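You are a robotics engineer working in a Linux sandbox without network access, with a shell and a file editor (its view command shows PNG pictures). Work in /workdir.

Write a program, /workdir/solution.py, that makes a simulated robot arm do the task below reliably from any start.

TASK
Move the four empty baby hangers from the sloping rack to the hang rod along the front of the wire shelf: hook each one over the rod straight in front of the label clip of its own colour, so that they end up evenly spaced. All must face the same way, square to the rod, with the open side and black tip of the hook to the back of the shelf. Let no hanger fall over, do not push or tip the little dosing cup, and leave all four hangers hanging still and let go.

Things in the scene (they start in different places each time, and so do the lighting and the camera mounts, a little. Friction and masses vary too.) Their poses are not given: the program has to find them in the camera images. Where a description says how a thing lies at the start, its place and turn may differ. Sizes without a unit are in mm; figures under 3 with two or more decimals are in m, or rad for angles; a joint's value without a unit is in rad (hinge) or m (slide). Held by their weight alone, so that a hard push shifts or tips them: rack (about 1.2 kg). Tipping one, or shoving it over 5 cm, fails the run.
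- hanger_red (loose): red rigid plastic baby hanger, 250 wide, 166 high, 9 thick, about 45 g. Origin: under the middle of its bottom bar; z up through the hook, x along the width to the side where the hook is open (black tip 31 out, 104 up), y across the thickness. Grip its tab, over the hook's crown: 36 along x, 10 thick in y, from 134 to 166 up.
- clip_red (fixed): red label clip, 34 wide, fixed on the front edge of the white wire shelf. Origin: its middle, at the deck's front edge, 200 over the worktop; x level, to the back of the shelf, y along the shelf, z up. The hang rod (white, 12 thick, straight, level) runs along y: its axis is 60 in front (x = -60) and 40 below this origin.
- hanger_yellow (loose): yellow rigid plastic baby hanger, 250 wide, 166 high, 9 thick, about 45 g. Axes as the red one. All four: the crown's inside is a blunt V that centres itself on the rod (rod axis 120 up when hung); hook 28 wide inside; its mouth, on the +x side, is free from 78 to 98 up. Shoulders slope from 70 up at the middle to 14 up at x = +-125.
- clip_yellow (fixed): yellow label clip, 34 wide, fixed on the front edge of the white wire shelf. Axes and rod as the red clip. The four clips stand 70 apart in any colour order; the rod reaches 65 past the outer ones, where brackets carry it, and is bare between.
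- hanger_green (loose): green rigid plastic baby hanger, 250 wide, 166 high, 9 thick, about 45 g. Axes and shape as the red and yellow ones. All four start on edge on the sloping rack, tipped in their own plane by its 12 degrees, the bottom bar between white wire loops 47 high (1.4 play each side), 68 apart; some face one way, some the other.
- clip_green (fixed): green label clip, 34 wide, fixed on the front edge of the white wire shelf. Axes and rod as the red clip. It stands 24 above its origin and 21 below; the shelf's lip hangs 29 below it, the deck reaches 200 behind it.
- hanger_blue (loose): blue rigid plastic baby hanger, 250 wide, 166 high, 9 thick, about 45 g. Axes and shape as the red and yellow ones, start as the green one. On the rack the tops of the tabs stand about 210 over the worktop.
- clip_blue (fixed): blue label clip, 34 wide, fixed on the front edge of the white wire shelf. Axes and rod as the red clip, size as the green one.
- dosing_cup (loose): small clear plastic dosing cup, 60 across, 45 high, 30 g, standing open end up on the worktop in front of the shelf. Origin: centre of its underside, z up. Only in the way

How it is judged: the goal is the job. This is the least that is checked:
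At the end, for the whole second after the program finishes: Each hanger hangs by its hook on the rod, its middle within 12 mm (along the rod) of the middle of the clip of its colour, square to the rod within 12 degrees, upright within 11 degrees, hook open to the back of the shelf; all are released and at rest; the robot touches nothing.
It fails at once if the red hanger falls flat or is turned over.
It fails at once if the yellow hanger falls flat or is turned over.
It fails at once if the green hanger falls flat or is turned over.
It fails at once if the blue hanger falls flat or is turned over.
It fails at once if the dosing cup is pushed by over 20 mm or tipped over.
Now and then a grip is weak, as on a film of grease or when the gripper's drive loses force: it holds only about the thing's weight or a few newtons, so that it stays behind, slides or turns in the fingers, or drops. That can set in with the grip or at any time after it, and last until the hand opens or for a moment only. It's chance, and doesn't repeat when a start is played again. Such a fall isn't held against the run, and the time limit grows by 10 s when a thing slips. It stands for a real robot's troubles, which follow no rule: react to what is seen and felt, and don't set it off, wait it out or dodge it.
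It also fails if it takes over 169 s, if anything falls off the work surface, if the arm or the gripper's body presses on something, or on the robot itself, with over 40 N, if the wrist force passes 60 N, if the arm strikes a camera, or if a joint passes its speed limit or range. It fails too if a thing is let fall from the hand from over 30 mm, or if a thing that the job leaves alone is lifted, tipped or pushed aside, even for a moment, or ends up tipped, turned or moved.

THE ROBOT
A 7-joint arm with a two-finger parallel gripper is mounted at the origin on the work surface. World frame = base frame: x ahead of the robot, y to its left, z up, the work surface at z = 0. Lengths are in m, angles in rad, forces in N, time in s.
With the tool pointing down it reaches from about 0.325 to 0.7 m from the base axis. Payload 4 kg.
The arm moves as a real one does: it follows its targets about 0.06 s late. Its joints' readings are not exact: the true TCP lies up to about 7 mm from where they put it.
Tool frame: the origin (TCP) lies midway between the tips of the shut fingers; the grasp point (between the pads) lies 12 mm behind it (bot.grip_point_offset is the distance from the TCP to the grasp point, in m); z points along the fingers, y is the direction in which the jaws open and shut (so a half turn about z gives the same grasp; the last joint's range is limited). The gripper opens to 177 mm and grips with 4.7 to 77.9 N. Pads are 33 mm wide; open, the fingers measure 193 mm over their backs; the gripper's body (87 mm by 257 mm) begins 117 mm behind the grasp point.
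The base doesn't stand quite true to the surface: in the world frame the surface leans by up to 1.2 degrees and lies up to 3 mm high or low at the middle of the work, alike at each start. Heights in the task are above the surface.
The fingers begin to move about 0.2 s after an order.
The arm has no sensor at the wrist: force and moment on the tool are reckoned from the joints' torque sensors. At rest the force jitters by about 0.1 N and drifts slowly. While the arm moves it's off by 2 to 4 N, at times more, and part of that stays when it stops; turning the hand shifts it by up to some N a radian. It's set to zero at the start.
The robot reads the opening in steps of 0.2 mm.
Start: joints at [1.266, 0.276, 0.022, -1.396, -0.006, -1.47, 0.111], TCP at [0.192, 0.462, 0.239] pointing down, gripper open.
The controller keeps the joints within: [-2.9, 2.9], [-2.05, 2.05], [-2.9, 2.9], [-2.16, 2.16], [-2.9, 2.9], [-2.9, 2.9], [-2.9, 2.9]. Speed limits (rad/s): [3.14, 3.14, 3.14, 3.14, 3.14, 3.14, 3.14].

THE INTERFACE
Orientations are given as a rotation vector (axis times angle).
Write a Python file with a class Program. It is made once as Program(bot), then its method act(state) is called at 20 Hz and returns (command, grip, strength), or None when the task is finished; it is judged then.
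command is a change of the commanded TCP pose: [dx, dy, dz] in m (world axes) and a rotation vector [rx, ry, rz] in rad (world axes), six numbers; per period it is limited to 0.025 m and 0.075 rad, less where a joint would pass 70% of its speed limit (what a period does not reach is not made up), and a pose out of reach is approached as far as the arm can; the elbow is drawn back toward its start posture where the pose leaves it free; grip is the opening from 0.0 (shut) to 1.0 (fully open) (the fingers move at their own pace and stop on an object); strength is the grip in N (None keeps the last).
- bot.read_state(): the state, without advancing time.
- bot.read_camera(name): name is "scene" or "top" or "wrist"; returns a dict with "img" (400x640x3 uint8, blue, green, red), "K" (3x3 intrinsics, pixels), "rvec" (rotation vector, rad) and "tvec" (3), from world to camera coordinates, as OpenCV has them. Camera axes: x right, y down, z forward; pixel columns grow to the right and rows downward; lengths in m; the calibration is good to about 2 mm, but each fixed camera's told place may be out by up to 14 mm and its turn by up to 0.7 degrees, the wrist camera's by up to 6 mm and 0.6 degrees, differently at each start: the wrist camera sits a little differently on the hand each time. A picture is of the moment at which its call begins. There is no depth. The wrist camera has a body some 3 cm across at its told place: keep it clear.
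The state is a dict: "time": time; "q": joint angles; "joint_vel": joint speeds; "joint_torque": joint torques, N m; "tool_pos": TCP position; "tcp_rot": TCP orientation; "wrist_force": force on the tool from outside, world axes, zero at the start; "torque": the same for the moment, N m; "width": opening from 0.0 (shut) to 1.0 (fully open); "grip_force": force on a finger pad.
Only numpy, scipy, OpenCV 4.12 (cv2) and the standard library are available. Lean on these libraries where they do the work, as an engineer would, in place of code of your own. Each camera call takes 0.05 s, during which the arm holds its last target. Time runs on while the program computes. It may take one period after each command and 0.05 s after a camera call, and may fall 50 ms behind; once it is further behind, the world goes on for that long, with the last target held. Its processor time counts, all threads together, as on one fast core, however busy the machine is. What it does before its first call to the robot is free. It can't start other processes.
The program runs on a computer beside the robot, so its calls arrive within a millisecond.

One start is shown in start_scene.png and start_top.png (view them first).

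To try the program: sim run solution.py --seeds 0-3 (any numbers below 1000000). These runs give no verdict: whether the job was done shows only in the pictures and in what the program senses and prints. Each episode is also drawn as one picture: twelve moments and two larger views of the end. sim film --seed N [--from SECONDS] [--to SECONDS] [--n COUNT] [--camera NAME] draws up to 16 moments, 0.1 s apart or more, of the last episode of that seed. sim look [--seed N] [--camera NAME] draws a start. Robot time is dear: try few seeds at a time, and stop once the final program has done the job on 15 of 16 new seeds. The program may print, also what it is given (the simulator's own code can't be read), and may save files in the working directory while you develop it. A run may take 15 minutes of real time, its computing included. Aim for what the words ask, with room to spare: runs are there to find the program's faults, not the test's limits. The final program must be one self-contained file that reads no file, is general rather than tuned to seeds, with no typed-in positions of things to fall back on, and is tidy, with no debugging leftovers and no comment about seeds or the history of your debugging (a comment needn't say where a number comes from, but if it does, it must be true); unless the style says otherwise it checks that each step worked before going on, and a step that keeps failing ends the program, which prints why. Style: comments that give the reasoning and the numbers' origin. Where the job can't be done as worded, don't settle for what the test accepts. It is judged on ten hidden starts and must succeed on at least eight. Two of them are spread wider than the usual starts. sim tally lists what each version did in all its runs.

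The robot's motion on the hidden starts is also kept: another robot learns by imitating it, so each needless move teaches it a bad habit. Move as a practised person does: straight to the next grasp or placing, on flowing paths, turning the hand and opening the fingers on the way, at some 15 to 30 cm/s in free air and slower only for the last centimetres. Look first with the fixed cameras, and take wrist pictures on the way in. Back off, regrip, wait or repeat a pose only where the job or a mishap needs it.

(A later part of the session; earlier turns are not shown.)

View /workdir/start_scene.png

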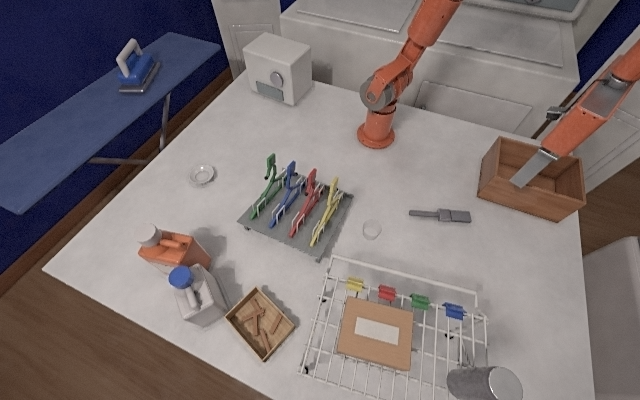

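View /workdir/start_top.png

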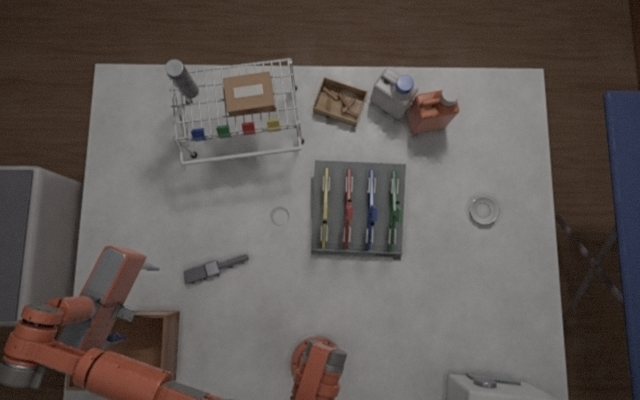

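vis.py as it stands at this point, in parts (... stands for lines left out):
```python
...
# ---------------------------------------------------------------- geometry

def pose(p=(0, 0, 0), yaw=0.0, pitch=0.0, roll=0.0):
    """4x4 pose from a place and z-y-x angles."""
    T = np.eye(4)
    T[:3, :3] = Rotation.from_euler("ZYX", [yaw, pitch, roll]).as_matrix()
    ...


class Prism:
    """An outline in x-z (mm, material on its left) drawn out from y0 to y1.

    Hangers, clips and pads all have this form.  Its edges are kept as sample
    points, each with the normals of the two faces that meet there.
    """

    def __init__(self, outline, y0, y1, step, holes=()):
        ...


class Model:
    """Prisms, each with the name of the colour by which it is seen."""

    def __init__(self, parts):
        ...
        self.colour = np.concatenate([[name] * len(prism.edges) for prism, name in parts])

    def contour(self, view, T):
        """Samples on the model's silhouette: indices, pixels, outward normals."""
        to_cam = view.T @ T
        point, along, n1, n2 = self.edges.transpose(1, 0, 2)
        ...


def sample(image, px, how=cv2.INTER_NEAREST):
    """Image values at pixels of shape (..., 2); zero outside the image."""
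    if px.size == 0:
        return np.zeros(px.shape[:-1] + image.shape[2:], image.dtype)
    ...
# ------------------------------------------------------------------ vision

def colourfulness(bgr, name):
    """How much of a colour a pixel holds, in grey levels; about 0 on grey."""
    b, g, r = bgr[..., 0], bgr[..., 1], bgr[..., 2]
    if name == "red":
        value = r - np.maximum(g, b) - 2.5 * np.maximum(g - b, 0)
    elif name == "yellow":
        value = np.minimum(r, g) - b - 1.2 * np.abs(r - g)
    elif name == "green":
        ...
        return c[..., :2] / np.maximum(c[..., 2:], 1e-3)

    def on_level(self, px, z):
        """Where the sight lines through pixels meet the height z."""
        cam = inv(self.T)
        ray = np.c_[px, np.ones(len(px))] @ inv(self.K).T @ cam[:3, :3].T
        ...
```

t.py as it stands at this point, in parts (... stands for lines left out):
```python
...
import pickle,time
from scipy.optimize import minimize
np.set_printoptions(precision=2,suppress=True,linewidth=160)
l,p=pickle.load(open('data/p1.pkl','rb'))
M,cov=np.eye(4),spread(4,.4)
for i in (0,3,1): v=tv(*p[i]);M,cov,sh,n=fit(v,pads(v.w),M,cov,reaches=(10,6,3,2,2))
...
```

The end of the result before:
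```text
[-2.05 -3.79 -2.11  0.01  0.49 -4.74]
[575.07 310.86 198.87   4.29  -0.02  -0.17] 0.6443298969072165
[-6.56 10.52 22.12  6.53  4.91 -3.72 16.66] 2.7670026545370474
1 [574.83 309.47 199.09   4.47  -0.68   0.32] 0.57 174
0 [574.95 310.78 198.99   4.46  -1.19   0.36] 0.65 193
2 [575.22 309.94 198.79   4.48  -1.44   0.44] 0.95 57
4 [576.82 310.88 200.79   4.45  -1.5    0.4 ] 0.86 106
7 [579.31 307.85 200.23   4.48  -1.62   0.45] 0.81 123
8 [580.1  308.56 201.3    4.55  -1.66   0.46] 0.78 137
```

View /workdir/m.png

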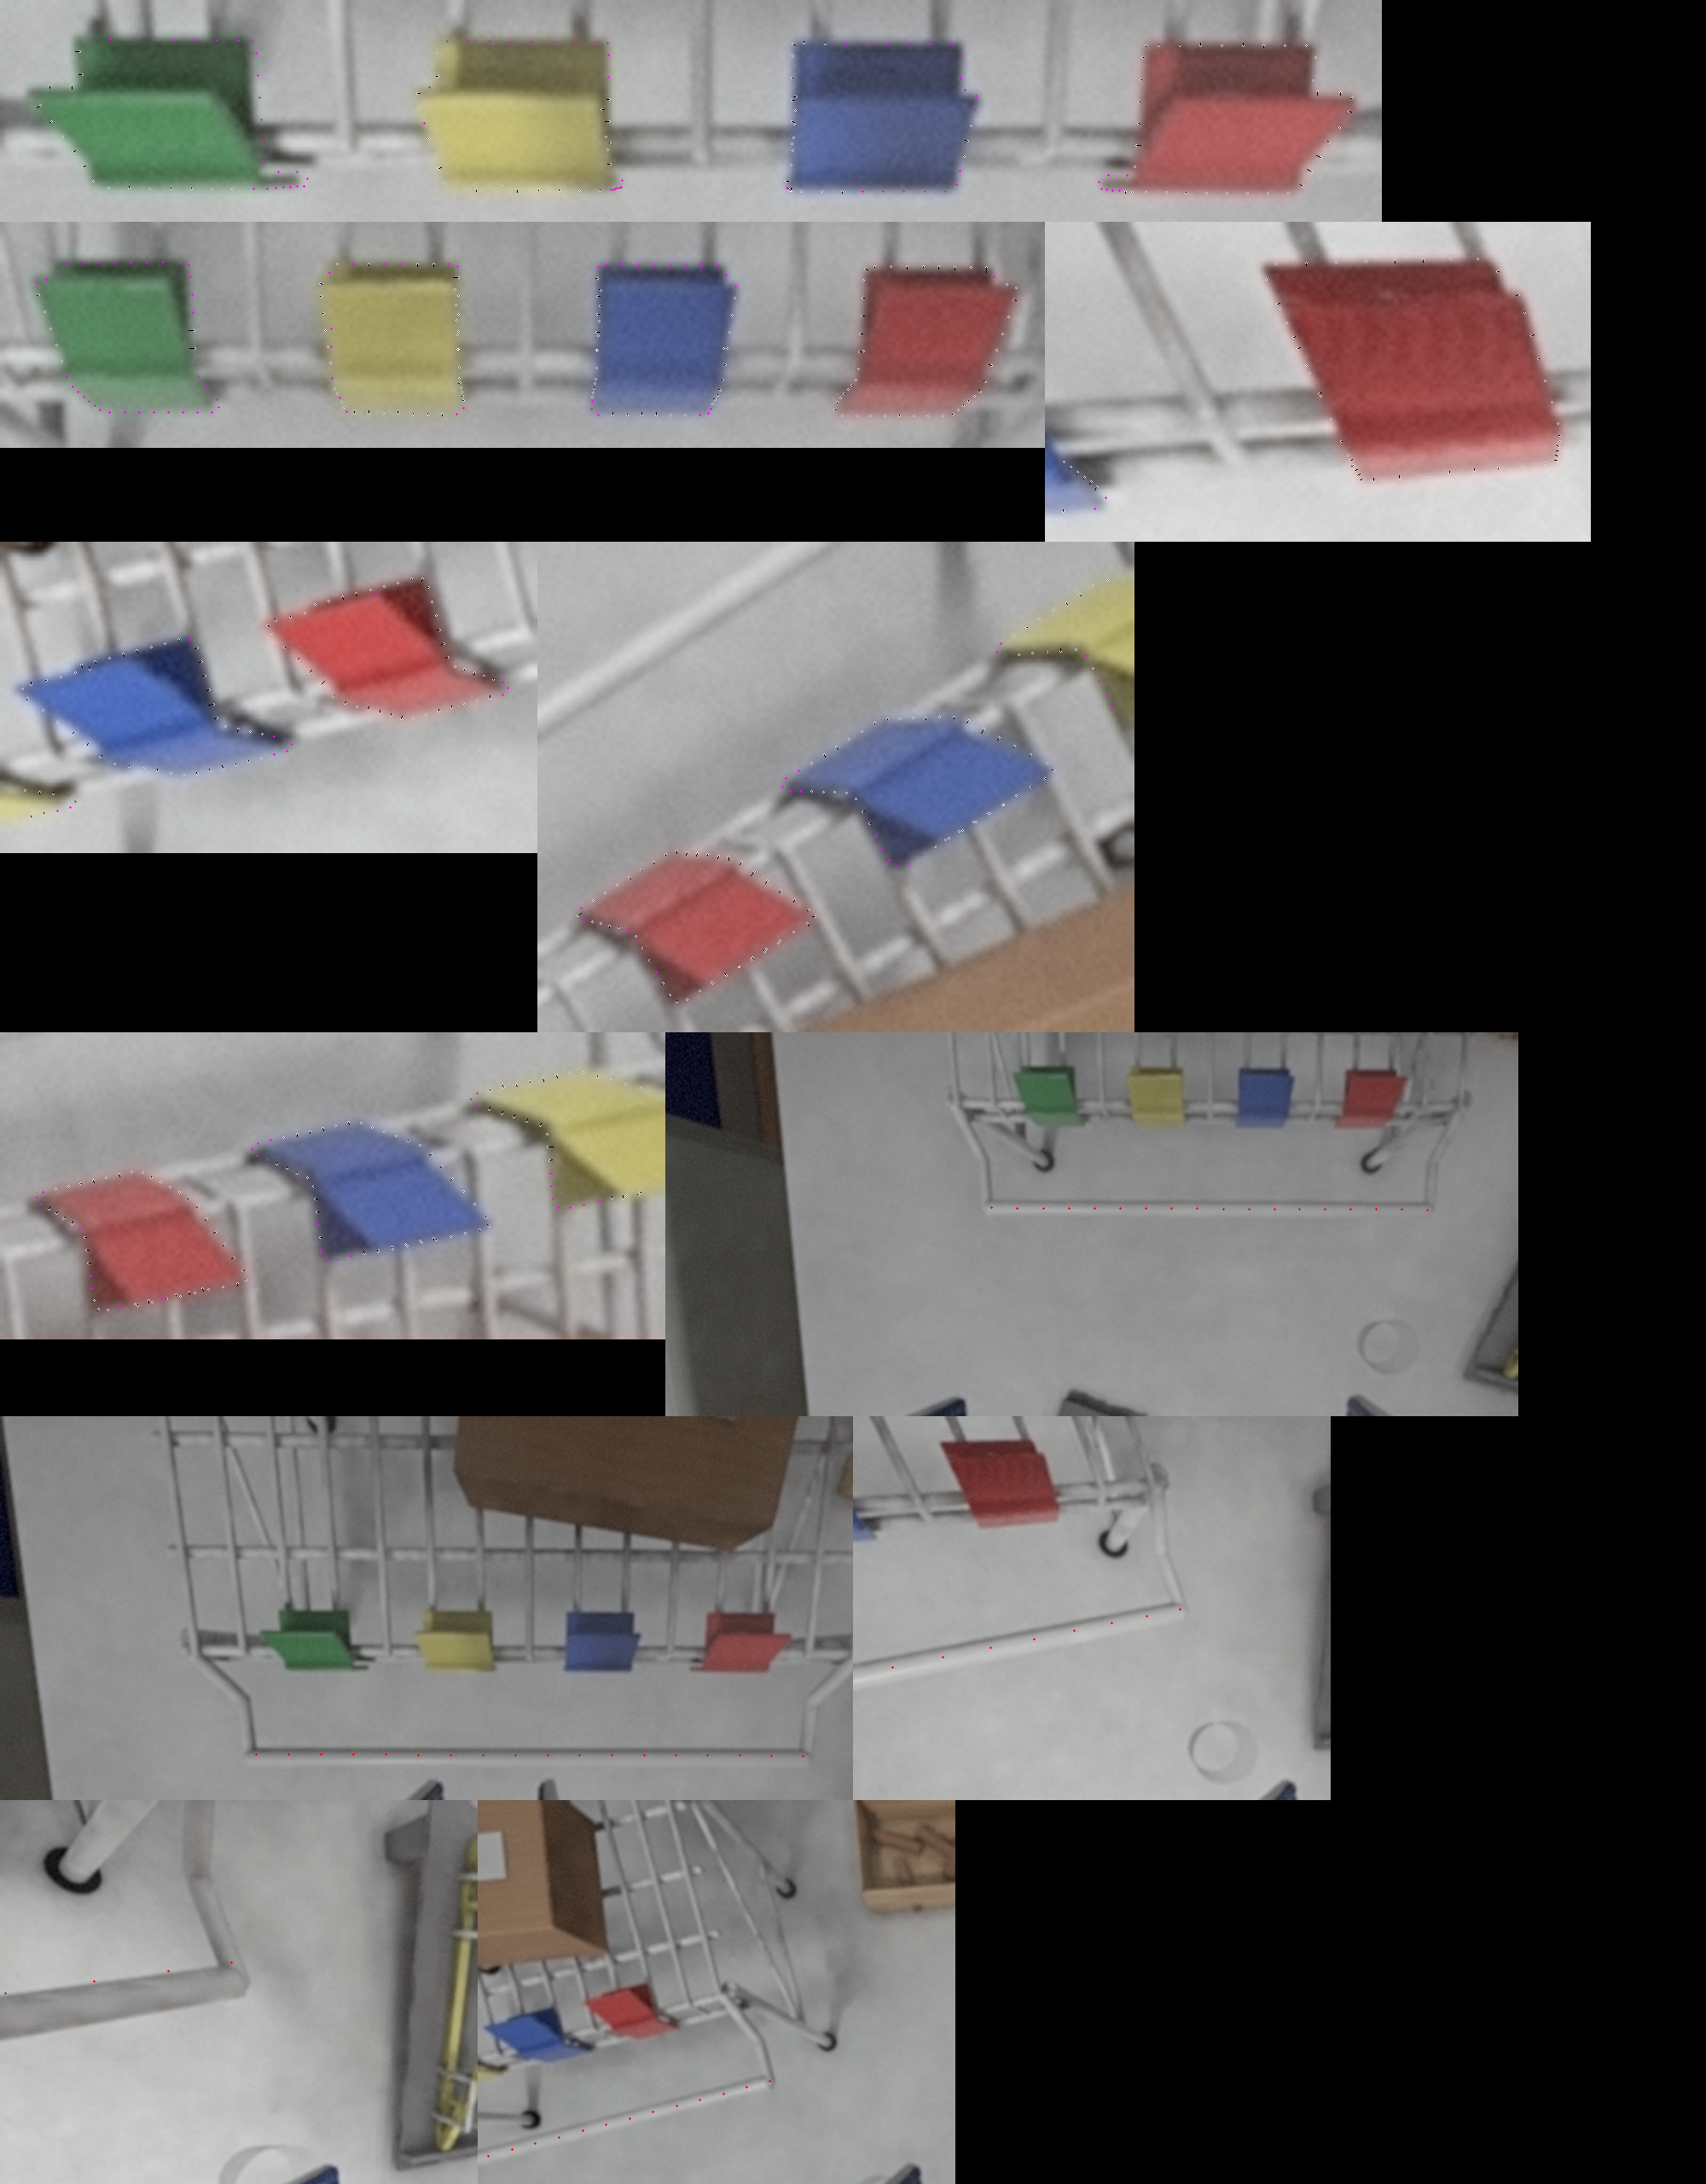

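```bash
cd /workdir; cat > solution.py <<'E'
"""Hang four baby hangers from a sloping rack on a rod, each at its colour's clip.

Seeing.  The top camera finds the clips and hangers to about 2 cm.  Wrist
pictures taken on the way refine that by fitting the things' silhouettes.  The
hanger in the hand and the clips are measured in the same pictures, so most of
the camera's and the arm's error cancels between them.

Moving.  Every hanger is picked with the camera side of the hand pointing
outward.  One that faces the robot gets its half turn while it is carried: at
the shelf, unlike at the rack, the last joint has room for that.
"""
import itertools

import cv2
import numpy as np
from scipy.spatial.transform import Rotation

cv2.setNumThreads(0)        # time is charged for all threads together

MM = 1e-3
DEG = np.pi / 180
PERIOD = 0.05
COLOURS = ("red", "yellow", "green", "blue")

# From the task's description.
JAW_SPAN = 177 * MM
RACK_SLOPE = 12 * DEG
RACK_PITCH = 68 * MM
CLIP_PITCH = 70 * MM
DECK_HEIGHT = 200 * MM
ROD = np.array([-60, 0, -40]) * MM      # its axis, from a clip
SEAT = np.array([0, 0, 120]) * MM       # the rod's axis in a hung hanger
TIP = np.array([31, 0, 104]) * MM       # the hook's black tip
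TAB_TOP = 166 * MM
TAB_ON_RACK = 210 * MM

# Outlines in mm, x against z: the described sizes, with the rest measured in
# wrist pictures.
HANGER_OUTLINE = [
    (-120, 0), (120, 0), (125, 5), (125, 11), (121, 16), (4, 68), (-14, 87),
    (-14, 118), (0, 127), (14, 118), (14, 110), (25, 100), (28, 108), (23, 114),
    (23, 122), (18, 128), (18, 134), (-18, 134), (-18, 128), (-23, 122),
    (-23, 85), (-7, 67), (-121, 16), (-125, 11), (-125, 5)]
HANGER_WINDOW = [(-76, 9), (-76, 26), (-10, 57), (10, 57), (76, 26), (76, 9)]
TAB_OUTLINE = [(-18, 134), (18, 134), (18, 166), (-18, 166)]
CLIP_OUTLINE = [(-6, -21), (-3, -21), (-3, 3), (23, 3), (23, 6), (1, 6),
                (13, 22.5), (11, 24), (-6, 5)]
PAD_OUTLINE = [(-14.5, -75.4), (14.5, -75.4), (14.5, -3), (-14.5, -3)]

# The fingertips go 31 mm down the 32 mm tab, which keeps them above the rod.
TCP_IN_HANGER = np.array([0, 0, 135]) * MM
OPENING = 38 * MM       # 14 mm beside the tab, and as much again to the neighbours
GRIP_N = 25.0           # resists the 45 g hanger's swing many times over
FAST, BRISK, SLOW = 0.28, 0.15, 0.06    # m/s: free air, near things, last centimetres
TURN_RATE = 1.35        # rad/s, 90 % of what one period allows
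TRIES = 4               # grips on one hanger before giving up


class Failure(Exception):
    """A step that keeps failing; the message says why."""


# ---------------------------------------------------------------- geometry

inv = np.linalg.inv


def pose(p=(0, 0, 0), yaw=0.0, pitch=0.0, roll=0.0):
    """4x4 pose from a place and z-y-x angles."""
    T = np.eye(4)
    T[:3, :3] = Rotation.from_euler("ZYX", [yaw, pitch, roll]).as_matrix()
    T[:3, 3] = p
    return T


def rigid(rotvec, p):
    """4x4 pose from a rotation vector and a place."""
    T = np.eye(4)
    T[:3, :3] = cv2.Rodrigues(np.array(rotvec, float))[0]
    T[:3, 3] = p
    return T


def twist(T):
    """Shift and rotation vector of a motion."""
    return np.r_[T[:3, 3], Rotation.from_matrix(T[:3, :3]).as_rotvec()]


def gap(A, B):
    """Shift and rotation vector from pose A to pose B, in world axes."""
    return np.r_[B[:3, 3] - A[:3, 3], twist(B @ inv(A))[3:]]


def apply(T, points):
    return points @ T[:3, :3].T + T[:3, 3]


def angles(T):
    return Rotation.from_matrix(T[:3, :3]).as_euler("ZYX")


def wrap(a):
    return (a + np.pi) % (2 * np.pi) - np.pi


def raised(T, height):
    return pose((0, 0, height)) @ T


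def spread(shift_mm, turn_deg, pivot=(0, 0, 0)):
    """Covariance of a pose in its own axes, from deviations about a pivot."""
    A = np.eye(6)
    A[:3, 3:] = np.cross(pivot, np.eye(3)).T
    A = A * np.r_[np.ones(3) * shift_mm * MM, np.ones(3) * turn_deg * DEG]
    return A @ A.T


# The "hand" frame is the tool frame turned over: z up the fingers, x towards
# the camera.  Its z-y-x angles then read like a standing thing's.
TURN_OVER = pose(roll=np.pi)
HALF_TURN = pose(yaw=np.pi)


def hand_pose(state):
    return rigid(state["tcp_rot"], state["tool_pos"]) @ TURN_OVER


# ------------------------------------------------------------------ shapes

class Prism:
    """An outline in x-z (mm, material on its left) drawn out from y0 to y1.

    Hangers, clips and pads all have this form.  Its edges are kept as samples:
    place, direction, and the normals of the two faces that meet there.
    """

    def __init__(self, outline, y0, y1, step, holes=()):
        self.caps, sides, rows = ([], []), [], []
        for ring in (outline, *holes):
            ends = [np.insert(np.array(ring, float), 1, y, axis=1) for y in (y0, y1)]
            run = np.roll(ends[0], -1, 0) - ends[0]
            length = np.linalg.norm(run, axis=1)
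            run /= length[:, None]
            out = np.c_[run[:, 2], 0 * length, -run[:, 0]]
            for i in range(len(ring)):
                j = (i + 1) % len(ring)
                sides.append([ends[0][i], ends[0][j], ends[1][j], ends[1][i]])
                for end, sign in zip(ends, (-1, 1)):
                    for s in self.stations(length[i], step):
                        rows.append([end[i] + s * run[i], run[i], out[i], (0, sign, 0)])
                if out[i - 1] @ run[i] < 0:        # a convex corner
                    for s in self.stations(y1 - y0, min(step, (y1 - y0) / 3)):
                        rows.append([ends[0][i] + (0, s, 0), (0, 1, 0), out[i - 1], out[i]])
            for cap, end in zip(self.caps, ends):
                cap.append(end * MM)
        self.sides = np.array(sides) * MM
        self.edges = np.array(rows, float)
        self.edges[:, 0] *= MM

    @staticmethod
    def stations(length, step):
        n = max(1, int(round(length / step)))
        return (np.arange(n) + 0.5) * length / n


class Model:
    """Prisms, each with the name of the colour by which it is seen."""

    def __init__(self, parts):
        self.prisms = [prism for prism, _ in parts]
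        self.edges = np.concatenate([prism.edges for prism in self.prisms])
        self.colour = np.concatenate([[name] * len(prism.edges) for prism, name in parts])

    def contour(self, view, T):
        """Samples on the model's silhouette: indices, pixels, outward normals."""
        point, along, n1, n2 = self.edges.transpose(1, 0, 2)
        sight = inv(view.T @ T)[:3, 3] - point
        index = np.flatnonzero(((sight * n1).sum(1) > 0) != ((sight * n2).sum(1) > 0))
        px = view.project(T, point[index])
        tangent = view.project(T, point[index] + MM * along[index]) - px
        normal = tangent[:, ::-1] * (1, -1)
        normal /= np.linalg.norm(normal, axis=1, keepdims=True) + 1e-9
        away = view.project(T, point[index] + MM * (n1 + n2)[index]) - px
        normal *= np.sign((normal * away).sum(1))[:, None]
        # An edge counts only if the pixels just beyond it are free of the model.
        body = np.zeros_like(view.usable)
        for prism in self.prisms:
            for cap in prism.caps:
                cv2.fillPoly(body, [eighths(view.project(T, ring)) for ring in cap], 1, shift=3)
            for quad in eighths(view.project(T, prism.sides)):
                cv2.fillConvexPoly(body, quad, 1, shift=3)
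        keep = sample(view.usable, px) > 0
        for reach in (2.0, 3.5):
            keep &= sample(body, px + reach * normal) == 0
        return index[keep], px[keep], normal[keep]


def hanger_model(colour, facing):
    """A hanger whose hook opens to +x (facing 1) or to -x (facing -1)."""
    outline = [(facing * x, z) for x, z in HANGER_OUTLINE][::facing]
    return Model([(Prism(outline, -4.5, 4.5, 6, [HANGER_WINDOW]), colour),
                  (Prism(TAB_OUTLINE, -5, 5, 3), colour)])


def clip_offset(rank):
    """A clip's place along the shelf, from the middle of the row."""
    return (rank - 1.5) * CLIP_PITCH


def clips_model(order):
    middles = [clip_offset(rank) / MM for rank in range(len(order))]
    return Model([(Prism(CLIP_OUTLINE, y - 16.7, y + 16.7, 4), colour)
                  for y, colour in zip(middles, order)])


def pads_model(opening):
    """The blue pads in the tool frame: 1.8 mm thick, as they show in pictures."""
    inner = opening / MM / 2 + 0.7
    return Model([(Prism(PAD_OUTLINE, y, y + 1.8, 4), "pad") for y in (inner, -inner - 1.8)])


# ------------------------------------------------------------------ vision

def eighths(px):
    """Pixels as OpenCV's drawing takes them with shift=3."""
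    return np.round(np.clip(px, -4000, 4000) * 8).astype(np.int32)


def sample(image, px, how=cv2.INTER_NEAREST):
    """Image values at pixels of shape (..., 2); zero outside the image."""
    shape = px.shape[:-1] + image.shape[2:]
    if px.size == 0:
        return np.zeros(shape, image.dtype)
    return cv2.remap(image, px.astype(np.float32).reshape(len(px), -1, 2), None, how).reshape(shape)


def colourfulness(bgr, name):
    """How much of a colour a pixel holds, in grey levels; about 0 on grey.

    Red and yellow are docked for any lean to orange, which rules out the wood,
    the cardboard and the robot.  Glare can grey the pads, so darkness counts too.
    """
    b, g, r = bgr[..., 0], bgr[..., 1], bgr[..., 2]
    if name == "red":
        value = r - np.maximum(g, b) - 2.5 * np.maximum(g - b, 0)
    elif name == "yellow":
        value = np.minimum(r, g) - b - 1.2 * np.abs(r - g)
    elif name == "green":
        value = g - np.maximum(r, b)
    elif name == "blue":
        value = b - np.maximum(r, g)
    else:
        value = 130 + 2 * np.maximum(b - r, -10) - np.minimum(r, 110)
    return np.maximum(value, 0)


class View:
    """A white-balanced picture with its camera; T maps the world to the camera."""

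    def __init__(self, picture):
        raw = picture["img"]
        few = raw[::8, ::8].reshape(-1, 3).astype(np.float32)
        grey = few[(np.ptp(few, axis=1) < 0.2 * few.max(1)) & (few.max(1) > 50)]
        white = grey.mean(0) if len(grey) > 50 else np.full(3, 140.0)
        # The worktop is brought to level 140, so that thresholds suit any light.
        self.img = cv2.transform(raw.astype(np.float32), np.diag(140.0 / white))
        self.K = np.array(picture["K"], float)
        self.T = rigid(picture["rvec"], picture["tvec"])
        self.usable = np.zeros(raw.shape[:2], np.uint8)
        self.usable[4:-4, 4:-4] = 1

    def hide_hand(self, hand, opening):
        """Mask what the fingers and the gripper's body cover in a wrist picture."""
        half = opening / MM / 2
        finger = np.array([(x, y, z) for x in (-17.5, 17.5) for y, z in (
            (half - 0.5, 0), (half + 8, 0), (half - 0.5, 130), (half + 32, 130))]) * MM
        for side in (1, -1):
            hull = cv2.convexHull(eighths(self.project(hand, finger * (1, side, 1))))
            cv2.fillConvexPoly(self.usable, hull, 0, shift=3)
        body_edge = self.project(hand, np.array([44.5, 0, 182]) * MM)
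        self.usable[int(body_edge[1]):] = 0

    def project(self, T, points):
        c = apply(self.K @ (self.T @ T)[:3], points)
        return c[..., :2] / np.maximum(c[..., 2:], 1e-3)

    def on_level(self, px, z):
        """Where the sight lines through pixels meet the height z."""
        camera = inv(self.T)
        ray = np.c_[px, np.ones(len(px))] @ inv(self.K).T @ camera[:3, :3].T
        return camera[:3, 3] + ray * ((z - camera[2, 3]) / ray[:, 2:])

    def strength(self, px, names, smear=None):
        """Colourfulness at pixels, row i in colour names[i], averaged over +-smear."""
        bgr = sample(self.img, px, cv2.INTER_LINEAR)
        if smear is not None:
            bgr = (bgr + sample(self.img, px + smear, cv2.INTER_LINEAR)
                   + sample(self.img, px - smear, cv2.INTER_LINEAR)) / 3
        value = np.zeros(px.shape[:-1], np.float32)
        for name in set(names):
            value[names == name] = colourfulness(bgr[names == name], name)
        return value

    def edge_offsets(self, px, normal, names, reach):
        """Distance along each normal to where its colour ends, and whether it does."""
        s = np.arange(-reach - 2.5, reach + 3, 0.5)
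        along = (normal[:, ::-1] * (1, -1))[:, None]
        value = self.strength(px[:, None] + s[:, None] * normal[:, None], names, along)
        fall, s = value[:, 2:-6] - value[:, 6:-2], s[4:-4]
        best = np.argmax(fall * np.exp(-0.5 * (s / reach) ** 2), axis=1)
        rows = np.arange(len(px))
        peak = fall[rows, best]
        near = np.clip(best[:, None] + np.arange(-2, 3), 0, len(s) - 1)
        weight = np.maximum(fall[rows[:, None], near] - 0.4 * peak[:, None], 1e-6)
        offset = (weight * s[near]).sum(1) / weight.sum(1)
        # The colour must really end there, not just pass into shade.
        inside = np.maximum(value[rows, best], value[rows, best + 2])
        ends = (value[rows, best + 8] < 0.45 * inside) | (names == "pad")
        return offset, ends & (peak > 6)

    def blackness(self, T, point):
        """1 if the point looks black, 0 if it is as light as anything else nearby."""
        px = self.project(T, point)
        if not sample(self.usable, px[None])[0]:
            return 0.0
        around = px + np.mgrid[-1:2, -1:2].reshape(2, -1).T
        level = np.sort(sample(self.img, around, cv2.INTER_LINEAR).max(1))[:3].mean()
        return float(np.clip((65 - level) / 25, 0, 1))


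def fit(view, model, prior, cov, start=None, reaches=(5, 3, 2, 2)):
    """Pull a model's silhouette onto a picture's edges (robust Gauss-Newton).

    Returns the pose, its covariance and the share of the silhouette that was
    found within 1.2 px; the share is 0 if too little of it is in view.
    """
    T = prior if start is None else start
    info = inv(cov)
    for reach in reaches:
        index, px, normal = model.contour(view, T)
        if len(index) < 30:
            return prior, cov, 0.0
        offset, found = view.edge_offsets(px, normal, model.colour[index], reach)
        point = model.edges[index, 0]
        P = view.K @ (view.T @ T)[:3]
        depth = apply(P, point)[:, 2:]
        grad = (normal @ P[:2, :3] - (normal * px).sum(1)[:, None] * P[2, :3]) / depth
        J = np.c_[grad, np.cross(point, grad)]
        drift, step = twist(inv(prior) @ T), np.zeros(6)
        for scale in (reach, reach / 2, reach / 3):
            # Neighbouring samples err alike, so each counts as good to 1 px only.
            weight = found / (1 + ((offset - J @ step) / scale) ** 2) ** 2
            posterior = inv(info + J.T @ (weight[:, None] * J))
            step = posterior @ (J.T @ (weight * offset) - info @ drift)
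        T = T @ rigid(step[3:], step[:3])
    return T, posterior, np.mean(found & (np.abs(offset - J @ step) < 1.2))


def best_start(view, model, T, moves):
    """T after that one of the moves (4x4, own axes) that best covers its colour."""
    index, px, normal = model.contour(view, T)
    if len(index) < 30:
        return T
    some = slice(None, None, len(index) // 60 + 1)
    index, normal = index[some], normal[some, None]
    point = np.einsum("mij,nj->nmi", moves[:, :3, :3], model.edges[index, 0]) + moves[:, :3, 3]
    px, names = view.project(T, point), model.colour[index]
    inside, outside = (np.minimum(view.strength(px + s * normal, names), 25) for s in (-2, 3))
    return T @ moves[np.argmax((inside - 0.7 * outside).sum(0))]


# Level shifts that cover the top camera's error (14 mm and 0.7 degrees at 1.3 m).
SHIFTS = np.array([pose((x * MM, y * MM, 0)) for x in range(-40, 41, 4) for y in range(-40, 41, 4)])
# What a hanger can do between the pads: slide down or along, and turn.
SLIPS = np.array([pose(TCP_IN_HANGER + (x * MM, 0, z * MM), pitch=a * DEG) @ pose(-TCP_IN_HANGER)
                  for x in range(-12, 13, 4) for z in range(-30, 7, 6) for a in range(-24, 25, 2)])


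class Thing:
    """A pose that is refined picture by picture."""

    def __init__(self, model, T, cov):
        self.model, self.T, self.cov = model, T, cov
        self.seen = False       # by the wrist camera

    def update(self, view):
        """Refine the pose; says whether the picture showed the thing."""
        # The arm's readings err differently from one viewpoint to the next.
        cov = self.cov + spread(2, 0.25)
        for search in (False, True) if self.seen else (True,):
            start = best_start(view, self.model, self.T, SHIFTS) if search else None
            T, posterior, share = fit(view, self.model, self.T, cov + spread(15, 1) * search, start)
            if share > 0.5:
                self.T, self.cov, self.seen = T, posterior, True
                return True
        return False


class Hanger(Thing):
    """Its frame keeps x pointing uphill on the rack, whichever way the hook opens."""

    def __init__(self, colour, T):
        self.colour = colour
        self.models = {facing: hanger_model(colour, facing) for facing in (1, -1)}
        self.votes = 0.0        # for the hook opening to +x
        super().__init__(self.models[1], T, spread((20, 20, 8), (2.5, 1.5, 3)))

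    @property
    def facing(self):
        return 1 if self.votes >= 0 else -1

    def vote(self, view, T):
        """The black tip tells which way the hook opens."""
        self.votes += view.blackness(T, TIP) - view.blackness(T, TIP * (-1, 1, 1))
        self.model = self.models[self.facing]


def blobs(view, colour, height):
    """Patches of a colour within the arm's surroundings, as points on a level."""
    mask = (colourfulness(view.img, colour) > 14).astype(np.uint8)
    # The rack's wire loops cut a hanger's patch in pieces; join them.
    count, labels, stats, _ = cv2.connectedComponentsWithStats(cv2.dilate(mask, np.ones((5, 5))))
    found = []
    for label in range(1, count):
        x, y, w, h, area = stats[label]
        if 70 < area < 4000:
            box = np.s_[y:y + h, x:x + w]
            px = np.argwhere((labels[box] == label) & (mask[box] > 0))[:, ::-1] + (x, y)
            points = view.on_level(px, height)[:, :2]
            if len(px) >= 20 and np.linalg.norm(points.mean(0)) < 1.0:
                found.append(points)
    return found


def long_axis(points):
    """Middle, direction and length of a set of points."""
    axis = np.linalg.svd(points - points.mean(0), full_matrices=False)[2][0]
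    s = (points - points.mean(0)) @ axis
    return points.mean(0) + axis * (s.min() + s.max()) / 2, axis, np.ptp(s)


def best_row(choices, pitch, what):
    """Of each colour's (place, ...) choices, those that form an even row.

    Returns them in the row's order as (colour, choice), the row's middle, and
    the yaw of its normal that points away from the robot.
    """
    best = (0.02, None)
    for combination in itertools.product(*(choices[colour] for colour in COLOURS)):
        places = np.array([choice[0] for choice in combination])
        middle, axis = places.mean(0), long_axis(places)[1]
        axis = axis * np.sign(middle[0] * axis[1] - middle[1] * axis[0])
        order = np.argsort(places @ axis)
        error = np.abs(places[order] - middle - np.outer(np.arange(4) - 1.5, axis) * pitch).max()
        if error < best[0]:
            row = [(COLOURS[i], combination[i]) for i in order]
            best = (error, (row, middle, np.arctan2(-axis[0], axis[1])))
    if best[1] is None:
        raise Failure(f"the top camera shows no row of four {what}")
    return best[1]


def find_shelf(top):
    """The shelf (origin in the middle of the clips) and its colour order."""
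    choices = {colour: [(points.mean(0),) for points in blobs(top, colour, DECK_HEIGHT + 5 * MM)
                        if long_axis(points)[2] < 0.07] for colour in COLOURS}
    row, middle, yaw = best_row(choices, CLIP_PITCH, "clips")
    order = [colour for colour, _ in row]
    T = pose((*middle, DECK_HEIGHT), yaw) @ pose((-5 * MM, 0, 0))
    return Thing(clips_model(order), T, spread((20, 20, 5), (0.8, 0.8, 2))), order


def find_hangers(top):
    """The hangers on the rack, which slopes down towards the robot."""
    # Seen from above, most of a hanger's colour is in its shoulders, 70 mm up.
    choices = {colour: [bar for bar in map(long_axis, blobs(top, colour, 0.07))
                        if 0.17 < bar[2] < 0.33] for colour in COLOURS}
    row, _, yaw = best_row(choices, RACK_PITCH, "hangers")
    yaw += np.median([np.arctan(np.tan(np.arctan2(bar[1][1], bar[1][0]) - yaw)) for _, bar in row])
    hangers = []
    for colour, bar in row:
        hanger = Hanger(colour, pose((*bar[0], TAB_ON_RACK - TAB_TOP), yaw, -RACK_SLOPE))
        start = best_start(top, hanger.model, hanger.T, SHIFTS)
        hanger.T = fit(top, hanger.model, hanger.T, spread((20, 20, 1), (0.5, 0.5, 1)), start)[0]
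        hangers.append(hanger)
    return hangers


# ------------------------------------------------------------------ motion

class Waypoint:
    """A hand pose, the speed up to it, and the radius by which its corner is cut.

    The hand's yaw is kept within half a turn of `near`, which settles which
    way round it turns.  `look` asks for a picture on passing.
    """

    def __init__(self, T, speed, radius=0.0, near=0.0, look=False):
        yaw, pitch, roll = angles(T)
        self.x = np.r_[T[:3, 3], near + wrap(yaw - near), pitch, roll]
        self.speed, self.radius, self.look = speed, radius, look


def schedule(start, route):
    """Time a route: per period, the weights of the start and of each waypoint.

    Weights rather than poses, so that the waypoints can still be moved by
    what is seen on the way.  Also returns the periods at which to look.
    """
    X = np.array([start] + [w.x for w in route])
    unit = np.eye(len(X))
    length = np.linalg.norm(np.diff(X[:, :3], axis=0), axis=1) + 1e-6
    knots, speeds, passes = [unit[0]], [], []
    for i, w in enumerate(route, 1):
        if i < len(route) and w.radius:
            before = unit[i] + (unit[i - 1] - unit[i]) * min(0.5, w.radius / length[i - 1])
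            after = unit[i] + (unit[i + 1] - unit[i]) * min(0.5, w.radius / length[i])
            for u in np.linspace(0, 1, 9):      # a Bezier arc round the corner
                knots.append((1 - u) ** 2 * before + 2 * u * (1 - u) * unit[i] + u * u * after)
                speeds.append(w.speed + u * (route[i].speed - w.speed))
            passes.append(len(knots) - 5)
        else:
            knots.append(unit[i])
            speeds.append(w.speed)
            passes.append(len(knots) - 1)
    step = np.diff(np.array(knots) @ X, axis=0)
    times = np.r_[0, np.cumsum(np.maximum(np.linalg.norm(step[:, :3], axis=1) / speeds,
                                          np.linalg.norm(step[:, 3:], axis=1) / TURN_RATE) + 1e-6)]
    # Smoothing over 0.35 s turns the steps in speed into ramps.
    window = np.hanning(9)[1:-1] / np.hanning(9).sum()
    clock = np.arange(-5, np.ceil(times[-1] / PERIOD) + 7) * PERIOD
    weights = np.array([np.convolve(np.interp(clock, times, column), window, "valid")
                        for column in np.array(knots).T]).T
    looks = {int(round(times[k] / PERIOD)) + 3: i for i, k in enumerate(passes) if route[i].look}
    return weights, looks


class Program:
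    def __init__(self, bot):
        self.bot = bot
        self.script = self.run()
        self.grip = 1.0
        self.mount, self.mount_cov = np.eye(4), spread(4, 0.4)

    def act(self, state):
        self.state = state
        return next(self.script, None)

    # ---- the arm

    def command(self, x):
        """One period towards the hand pose x (place, yaw, pitch, roll).

        What the arm fails to reach is not made up for by its controller, so a
        share of the difference to where it should be by now is added.
        """
        target = pose(x[:3], *x[3:])
        now = self.state["time"]
        due = [np.interp(now - 0.06, self.history[0], column) for column in np.array(self.history[1]).T]
        error = gap(hand_pose(self.state), pose(due[:3], *due[3:]))
        move = gap(pose(self.x[:3], *self.x[3:]), target) + 0.15 * error
        now = self.bot.read_state()["time"]
        self.history = (self.history[0][-8:] + [now + 1e-6, now + PERIOD],
                        self.history[1][-8:] + [self.x, x])
        self.x = x
        return move, self.grip, GRIP_N

    def follow(self, make_route, on_look=None, each_step=None):
        """Run along make_route(), which is asked again after each picture.

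        on_look(view, index) or each_step(periods_left) can end the move by
        returning something, which is handed back once the arm has stopped.
        """
        start, route = self.x, make_route()
        weights, looks = schedule(start, route)
        X = np.array([start] + [w.x for w in route])
        # A moved waypoint would make the hand jump: the jump is taken out and
        # then let in through two lags of about 0.1 s.
        jump, lagged = np.zeros(6), np.zeros(6)
        for k, row in enumerate(weights):
            verdict = each_step and each_step(len(weights) - k)
            if k in looks and not verdict:
                verdict = on_look(self.look(), looks[k])
                moved = np.array([start] + [w.x for w in make_route()])
                jump, lagged, X = jump + row @ (X - moved), lagged + row @ (X - moved), moved
            if verdict:
                speed = self.x - self.history[1][-2]
                for share in (0.7, 0.4, 0.15, 0.0):
                    yield self.command(self.x + share * speed)
                return verdict
            jump = 0.6 * jump
            lagged = lagged + 0.4 * (jump - lagged)
            yield self.command(row @ X + lagged)
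        while np.abs(lagged[:3]).max() > 0.5 * MM:
            lagged = 0.6 * lagged
            yield self.command(X[-1] + lagged)

    def wait(self, done, seconds):
        for _ in range(int(seconds / PERIOD)):
            if done():
                return
            yield self.command(self.x)

    @property
    def opening(self):
        return self.state["width"] * JAW_SPAN

    def let_go(self):
        self.grip = OPENING / JAW_SPAN
        yield from self.wait(lambda: self.opening > OPENING - 12 * MM, 1.5)

    # ---- the cameras

    def look(self):
        """A wrist picture, corrected for how the camera sits on the hand."""
        state = self.bot.read_state()
        view = View(self.bot.read_camera("wrist"))
        view.hand = hand_pose(state)
        tool = view.hand @ TURN_OVER
        view.T = view.T @ tool @ self.mount @ inv(tool)
        view.hide_hand(view.hand, state["width"] * JAW_SPAN)
        return view

    def calibrate(self):
        """Find the camera's seat on the hand from where the open pads appear."""
        view = View(self.bot.read_camera("wrist"))
        view.T = view.T @ hand_pose(self.state) @ TURN_OVER
        mount, _, share = fit(view, pads_model(self.opening), np.eye(4), spread(4, 0.4),
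                              reaches=(10, 6, 3, 2, 2))
        if share > 0.6:
            self.mount = mount

    def look_at_rack(self, view):
        for hanger in self.waiting:
            if hanger.update(view):
                hanger.vote(view, hanger.T)

    def look_in_hand(self, view, hanger):
        """Refine the hanger's pose in the hand; says whether it was seen there."""
        prior = view.hand @ self.held
        cov = spread((3, 1, 5), (0.7, 4, 0.7), TCP_IN_HANGER)
        T, _, share = fit(view, hanger.model, prior, cov)
        if share < 0.6:
            start = best_start(view, hanger.model, prior, SLIPS)
            T, _, share = fit(view, hanger.model, start, cov)
        if share > 0.5:
            self.held = inv(view.hand) @ T
        return share > 0.5

    # ---- the job

    def grasp_pose(self, hanger):
        """The hand on the tab.

        A hanger that faces the robot is taken with the hand upright.  After
        the half turn the hand then leans back by the rack's slope, and the
        camera, now on the robot's side, can still see the clips.
        """
        lean = RACK_SLOPE if hanger.facing < 0 else 0.0
        return hanger.T @ pose(TCP_IN_HANGER, pitch=lean)

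    def hung_pose(self, hanger, rod=(0, 120)):
        """The hanger's pose with the rod at (x, z) mm in it, x to the open side."""
        clip = (0, clip_offset(self.order.index(hanger.colour)), 0)
        T = self.shelf.T @ pose(ROD + clip - np.array([rod[0], 0, rod[1]]) * MM)
        return T if hanger.facing > 0 else T @ HALF_TURN

    def pick(self, hanger):
        start = pose(self.x[:3], *self.x[3:])

        def route():
            grasp = self.grasp_pose(hanger)
            over = grasp @ pose((0, 0, 0.115))
            return [Waypoint(raised(start, over[2, 3] - start[2, 3]), FAST, 0.06, self.x[3], look=True),
                    Waypoint(over, FAST, 0.07, look=True),
                    Waypoint(grasp @ pose((0, 0, 0.055)), BRISK, look=True),
                    Waypoint(grasp @ pose((0, 0, 0.015)), 0.1),
                    Waypoint(grasp, SLOW)]

        def on_look(view, index):
            self.shelf.update(view)
            if index > 0:
                self.look_at_rack(view)
            elif self.last:
                self.last.update(view)
                self.report(self.last)

        def each_step(left):
            if left <= 3:
                self.grip = 0.0

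        self.grip = OPENING / JAW_SPAN
        yield from self.follow(route, on_look, each_step)
        yield from self.wait(lambda: self.state["grip_force"] > 0.5 * GRIP_N, 1.5)
        held = inv(hand_pose(self.state)) @ hanger.T
        # The pads centre and square the tab.
        tcp = inv(held)[:3, 3] * (1, 0, 1)
        self.held = pose(pitch=angles(held)[1]) @ pose(-tcp)

    def carry(self, hanger):
        start = pose(self.x[:3], *self.x[3:])
        end = self.hung_pose(hanger)
        side = wrap(np.arctan2(end[1, 3], end[0, 3]) + 6 * DEG - angles(self.shelf.T)[0])
        near = 0.0 if hanger.facing > 0 else np.pi * np.sign(side)
        clear = TAB_ON_RACK + 0.03

        def route():
            to_hand = inv(self.held)
            top = raised(start, clear - hanger.T[2, 3] + 0.02)
            front = self.hung_pose(hanger, (150, 120))
            front = raised(front, clear - front[2, 3])
            path = [((150, 30), FAST, 0.04, True), ((62, 65), BRISK, 0.0, True),
                    ((30, 79), 0.1, 0.01, False), ((8, 91), SLOW, 0.008, True),
                    ((0, 103), SLOW, 0.008, False), ((0, 118.5), SLOW, 0.0, False)]
            return [Waypoint(start @ pose((0, 0, 0.015)), 0.1, look=True),
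                    Waypoint(start @ pose((0, 0, 0.06)), BRISK, 0.02, look=True),
                    Waypoint(top, FAST, 0.05),
                    Waypoint(front @ to_hand, FAST, 0.05, near, look=True)
                    ] + [Waypoint(self.hung_pose(hanger, rod) @ to_hand, speed, radius, near, look)
                         for rod, speed, radius, look in path]

        def on_look(view, index):
            self.look_in_hand(view, hanger)
            self.shelf.update(view)

        def each_step(left):
            if self.opening < 5 * MM:
                return "lost"

        verdict = yield from self.follow(route, on_look, each_step)
        if verdict:
            raise Failure(verdict)
        hanger.T = hand_pose(self.state) @ self.held
        hanger.cov = spread(3, 3, SEAT)
        yield from self.let_go()

    def report(self, hanger):
        off = inv(self.hung_pose(hanger) @ pose(SEAT)) @ hanger.T @ pose(SEAT)
        print(hanger.colour, np.round(off[:3, 3] / MM, 1), np.round(angles(off) / DEG, 1))

    def run(self):
        try:
            hand = hand_pose(self.state)
            self.x = np.r_[hand[:3, 3], angles(hand)]
            self.history = ([self.state["time"] - PERIOD] * 2, [self.x] * 2)
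            top = View(self.bot.read_camera("top"))
            self.shelf, self.order = find_shelf(top)
            self.waiting = find_hangers(top)
            self.calibrate()
            self.waiting.sort(key=lambda h: np.linalg.norm(h.T[:3, 3] - self.shelf.T[:3, 3]))
            self.last = None
            while self.waiting:
                hanger = self.waiting[0]
                yield from self.pick(hanger)
                self.waiting.remove(hanger)
                yield from self.carry(hanger)
                self.last = hanger
            end = raised(pose(self.x[:3], *self.x[3:]), 0.08)
            yield from self.follow(lambda: [Waypoint(end, BRISK, near=self.x[3])])
            view = self.look()
            self.last.update(view)
            self.shelf.update(view)
            self.report(self.last)
        except Failure as failure:
            print("Stopped:", failure)
E
cat > dbg.py <<'E'
import cv2,numpy as np
np.set_printoptions(precision=1,suppress=True,linewidth=170)
def draw(view,model,T,f=4,pad=10):
    idx,px,n=model.contour(view,T)
    if len(idx)<3: return np.zeros((20,20,3),'u1')
    off,ok=view.edge_offsets(px,n,model.colour[idx],2)
    x0,y0=np.maximum(px.min(0).astype(int)-pad,0);x1,y1=px.max(0).astype(int)+pad
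    im=cv2.resize(np.clip(view.img[y0:y1,x0:x1]*1.3,0,255).astype('u1'),None,fx=f,fy=f,interpolation=cv2.INTER_CUBIC)
    for a,b,o,k in zip(px,n,off,ok):
        u=(a-(x0,y0)+.5)*f-.5;cv2.circle(im,tuple(np.round(u).astype(int)),1,(255,255,255) if k else (255,0,255),-1)
        if k: cv2.line(im,tuple(np.round(u).astype(int)),tuple(np.round(u+b*o*f).astype(int)),(0,0,0),1)
    return im
def sheet(ims,W=1700,name='m.png'):
    rows=[];cur=[];w=0
    for i in ims:
        i=i[:,:W]
        if w+i.shape[1]>W: rows.append(cur);cur=[];w=0
        cur.append(i);w+=i.shape[1]
    rows.append(cur);out=[]
    for r in rows:
        h=max(i.shape[0] for i in r);a=np.zeros((h,W,3),'u1');x=0
        for i in r:a[:i.shape[0],x:x+i.shape[1]]=i;x+=i.shape[1]
        out.append(a)
    cv2.imwrite(name,np.vstack(out))
E
cat > t.py <<'E'
from solution import *
from dbg import *
import pickle,time
def pr(T): return np.r_[T[:3,3]*1e3,angles(T)/DEG]
for s in range(12):
    d=pickle.load(open(f'data/seed{s}.pkl','rb'));t=time.process_time()
    top=View(d['top']);sh,order=find_shelf(top);H=find_hangers(top);t=time.process_time()-t
    for h in H:h.vote(top,h.T)
    dl=[np.degrees(np.arctan2(p[1],p[0])+np.arcsin(.053/np.hypot(*p[:2]))-angles(sh.T)[0]) for p in apply(sh.T,np.array([(-.14,clip_offset(i),0) for i in (0,3)]))]
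    print(s,round(t,2),pr(sh.T)[:4],order,np.array(dl),[(h.colour[0],*pr(h.T)[[0,1,3]].round().astype(int).tolist(),round(h.votes,1)) for h in H])
# wrist
l,p=pickle.load(open('data/p1.pkl','rb'));d=pickle.load(open(f'data/seed1.pkl','rb'))
class B:
    def read_state(s):return s.st
    def read_camera(s,n):return s.c
b=B();P=Program(b);b.st,b.c=d['st'],d['wrist'];P.state=b.st;P.calibrate();print(twist(P.mount)*1e3)
top=View(d['top']);P.shelf,order=find_shelf(top);P.waiting=find_hangers(top);ims=[]
for i in (4,5,3,2,6,8):
    b.st,b.c=p[i];t=time.process_time();v=P.look();P.look_at_rack(v);ok=P.shelf.update(v);print(i,round(time.process_time()-t,3),'shelf',ok,pr(P.shelf.T))
    for h in P.waiting:
        print('   ',h.colour,pr(h.T),round(h.votes,1),round(fit(v,h.model,h.T,h.cov)[2],2),np.sqrt(np.diag(h.cov))*[1e3,1e3,1e3,57,57,57])
        if i in(5,3):ims.append(draw(v,h.model,h.T))
ims.append((v.img*(.5+.5*v.usable[...,None])).clip(0,255).astype('u1'))
sheet(ims)
E
python3 t.py
```

View /workdir/m.png

```text
Traceback (most recent call last):
  File "/workdir/t.py", line 7, in <module>
    top=View(d['top']);sh,order=find_shelf(top);H=find_hangers(top);t=time.process_time()-t
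                                                  ~~~~~~~~~~~~^^^^^
  File "/workdir/solution.py", line 478, in find_hangers
    row, _, yaw = best_row(choices, RACK_PITCH, "hangers")
                  ~~~~~~~~^^^^^^^^^^^^^^^^^^^^^^^^^^^^^^^^
  File "/workdir/solution.py", line 459, in best_row
    raise Failure(f"the top camera shows no row of four {what}")
solution.Failure: the top camera shows no row of four hangers
```

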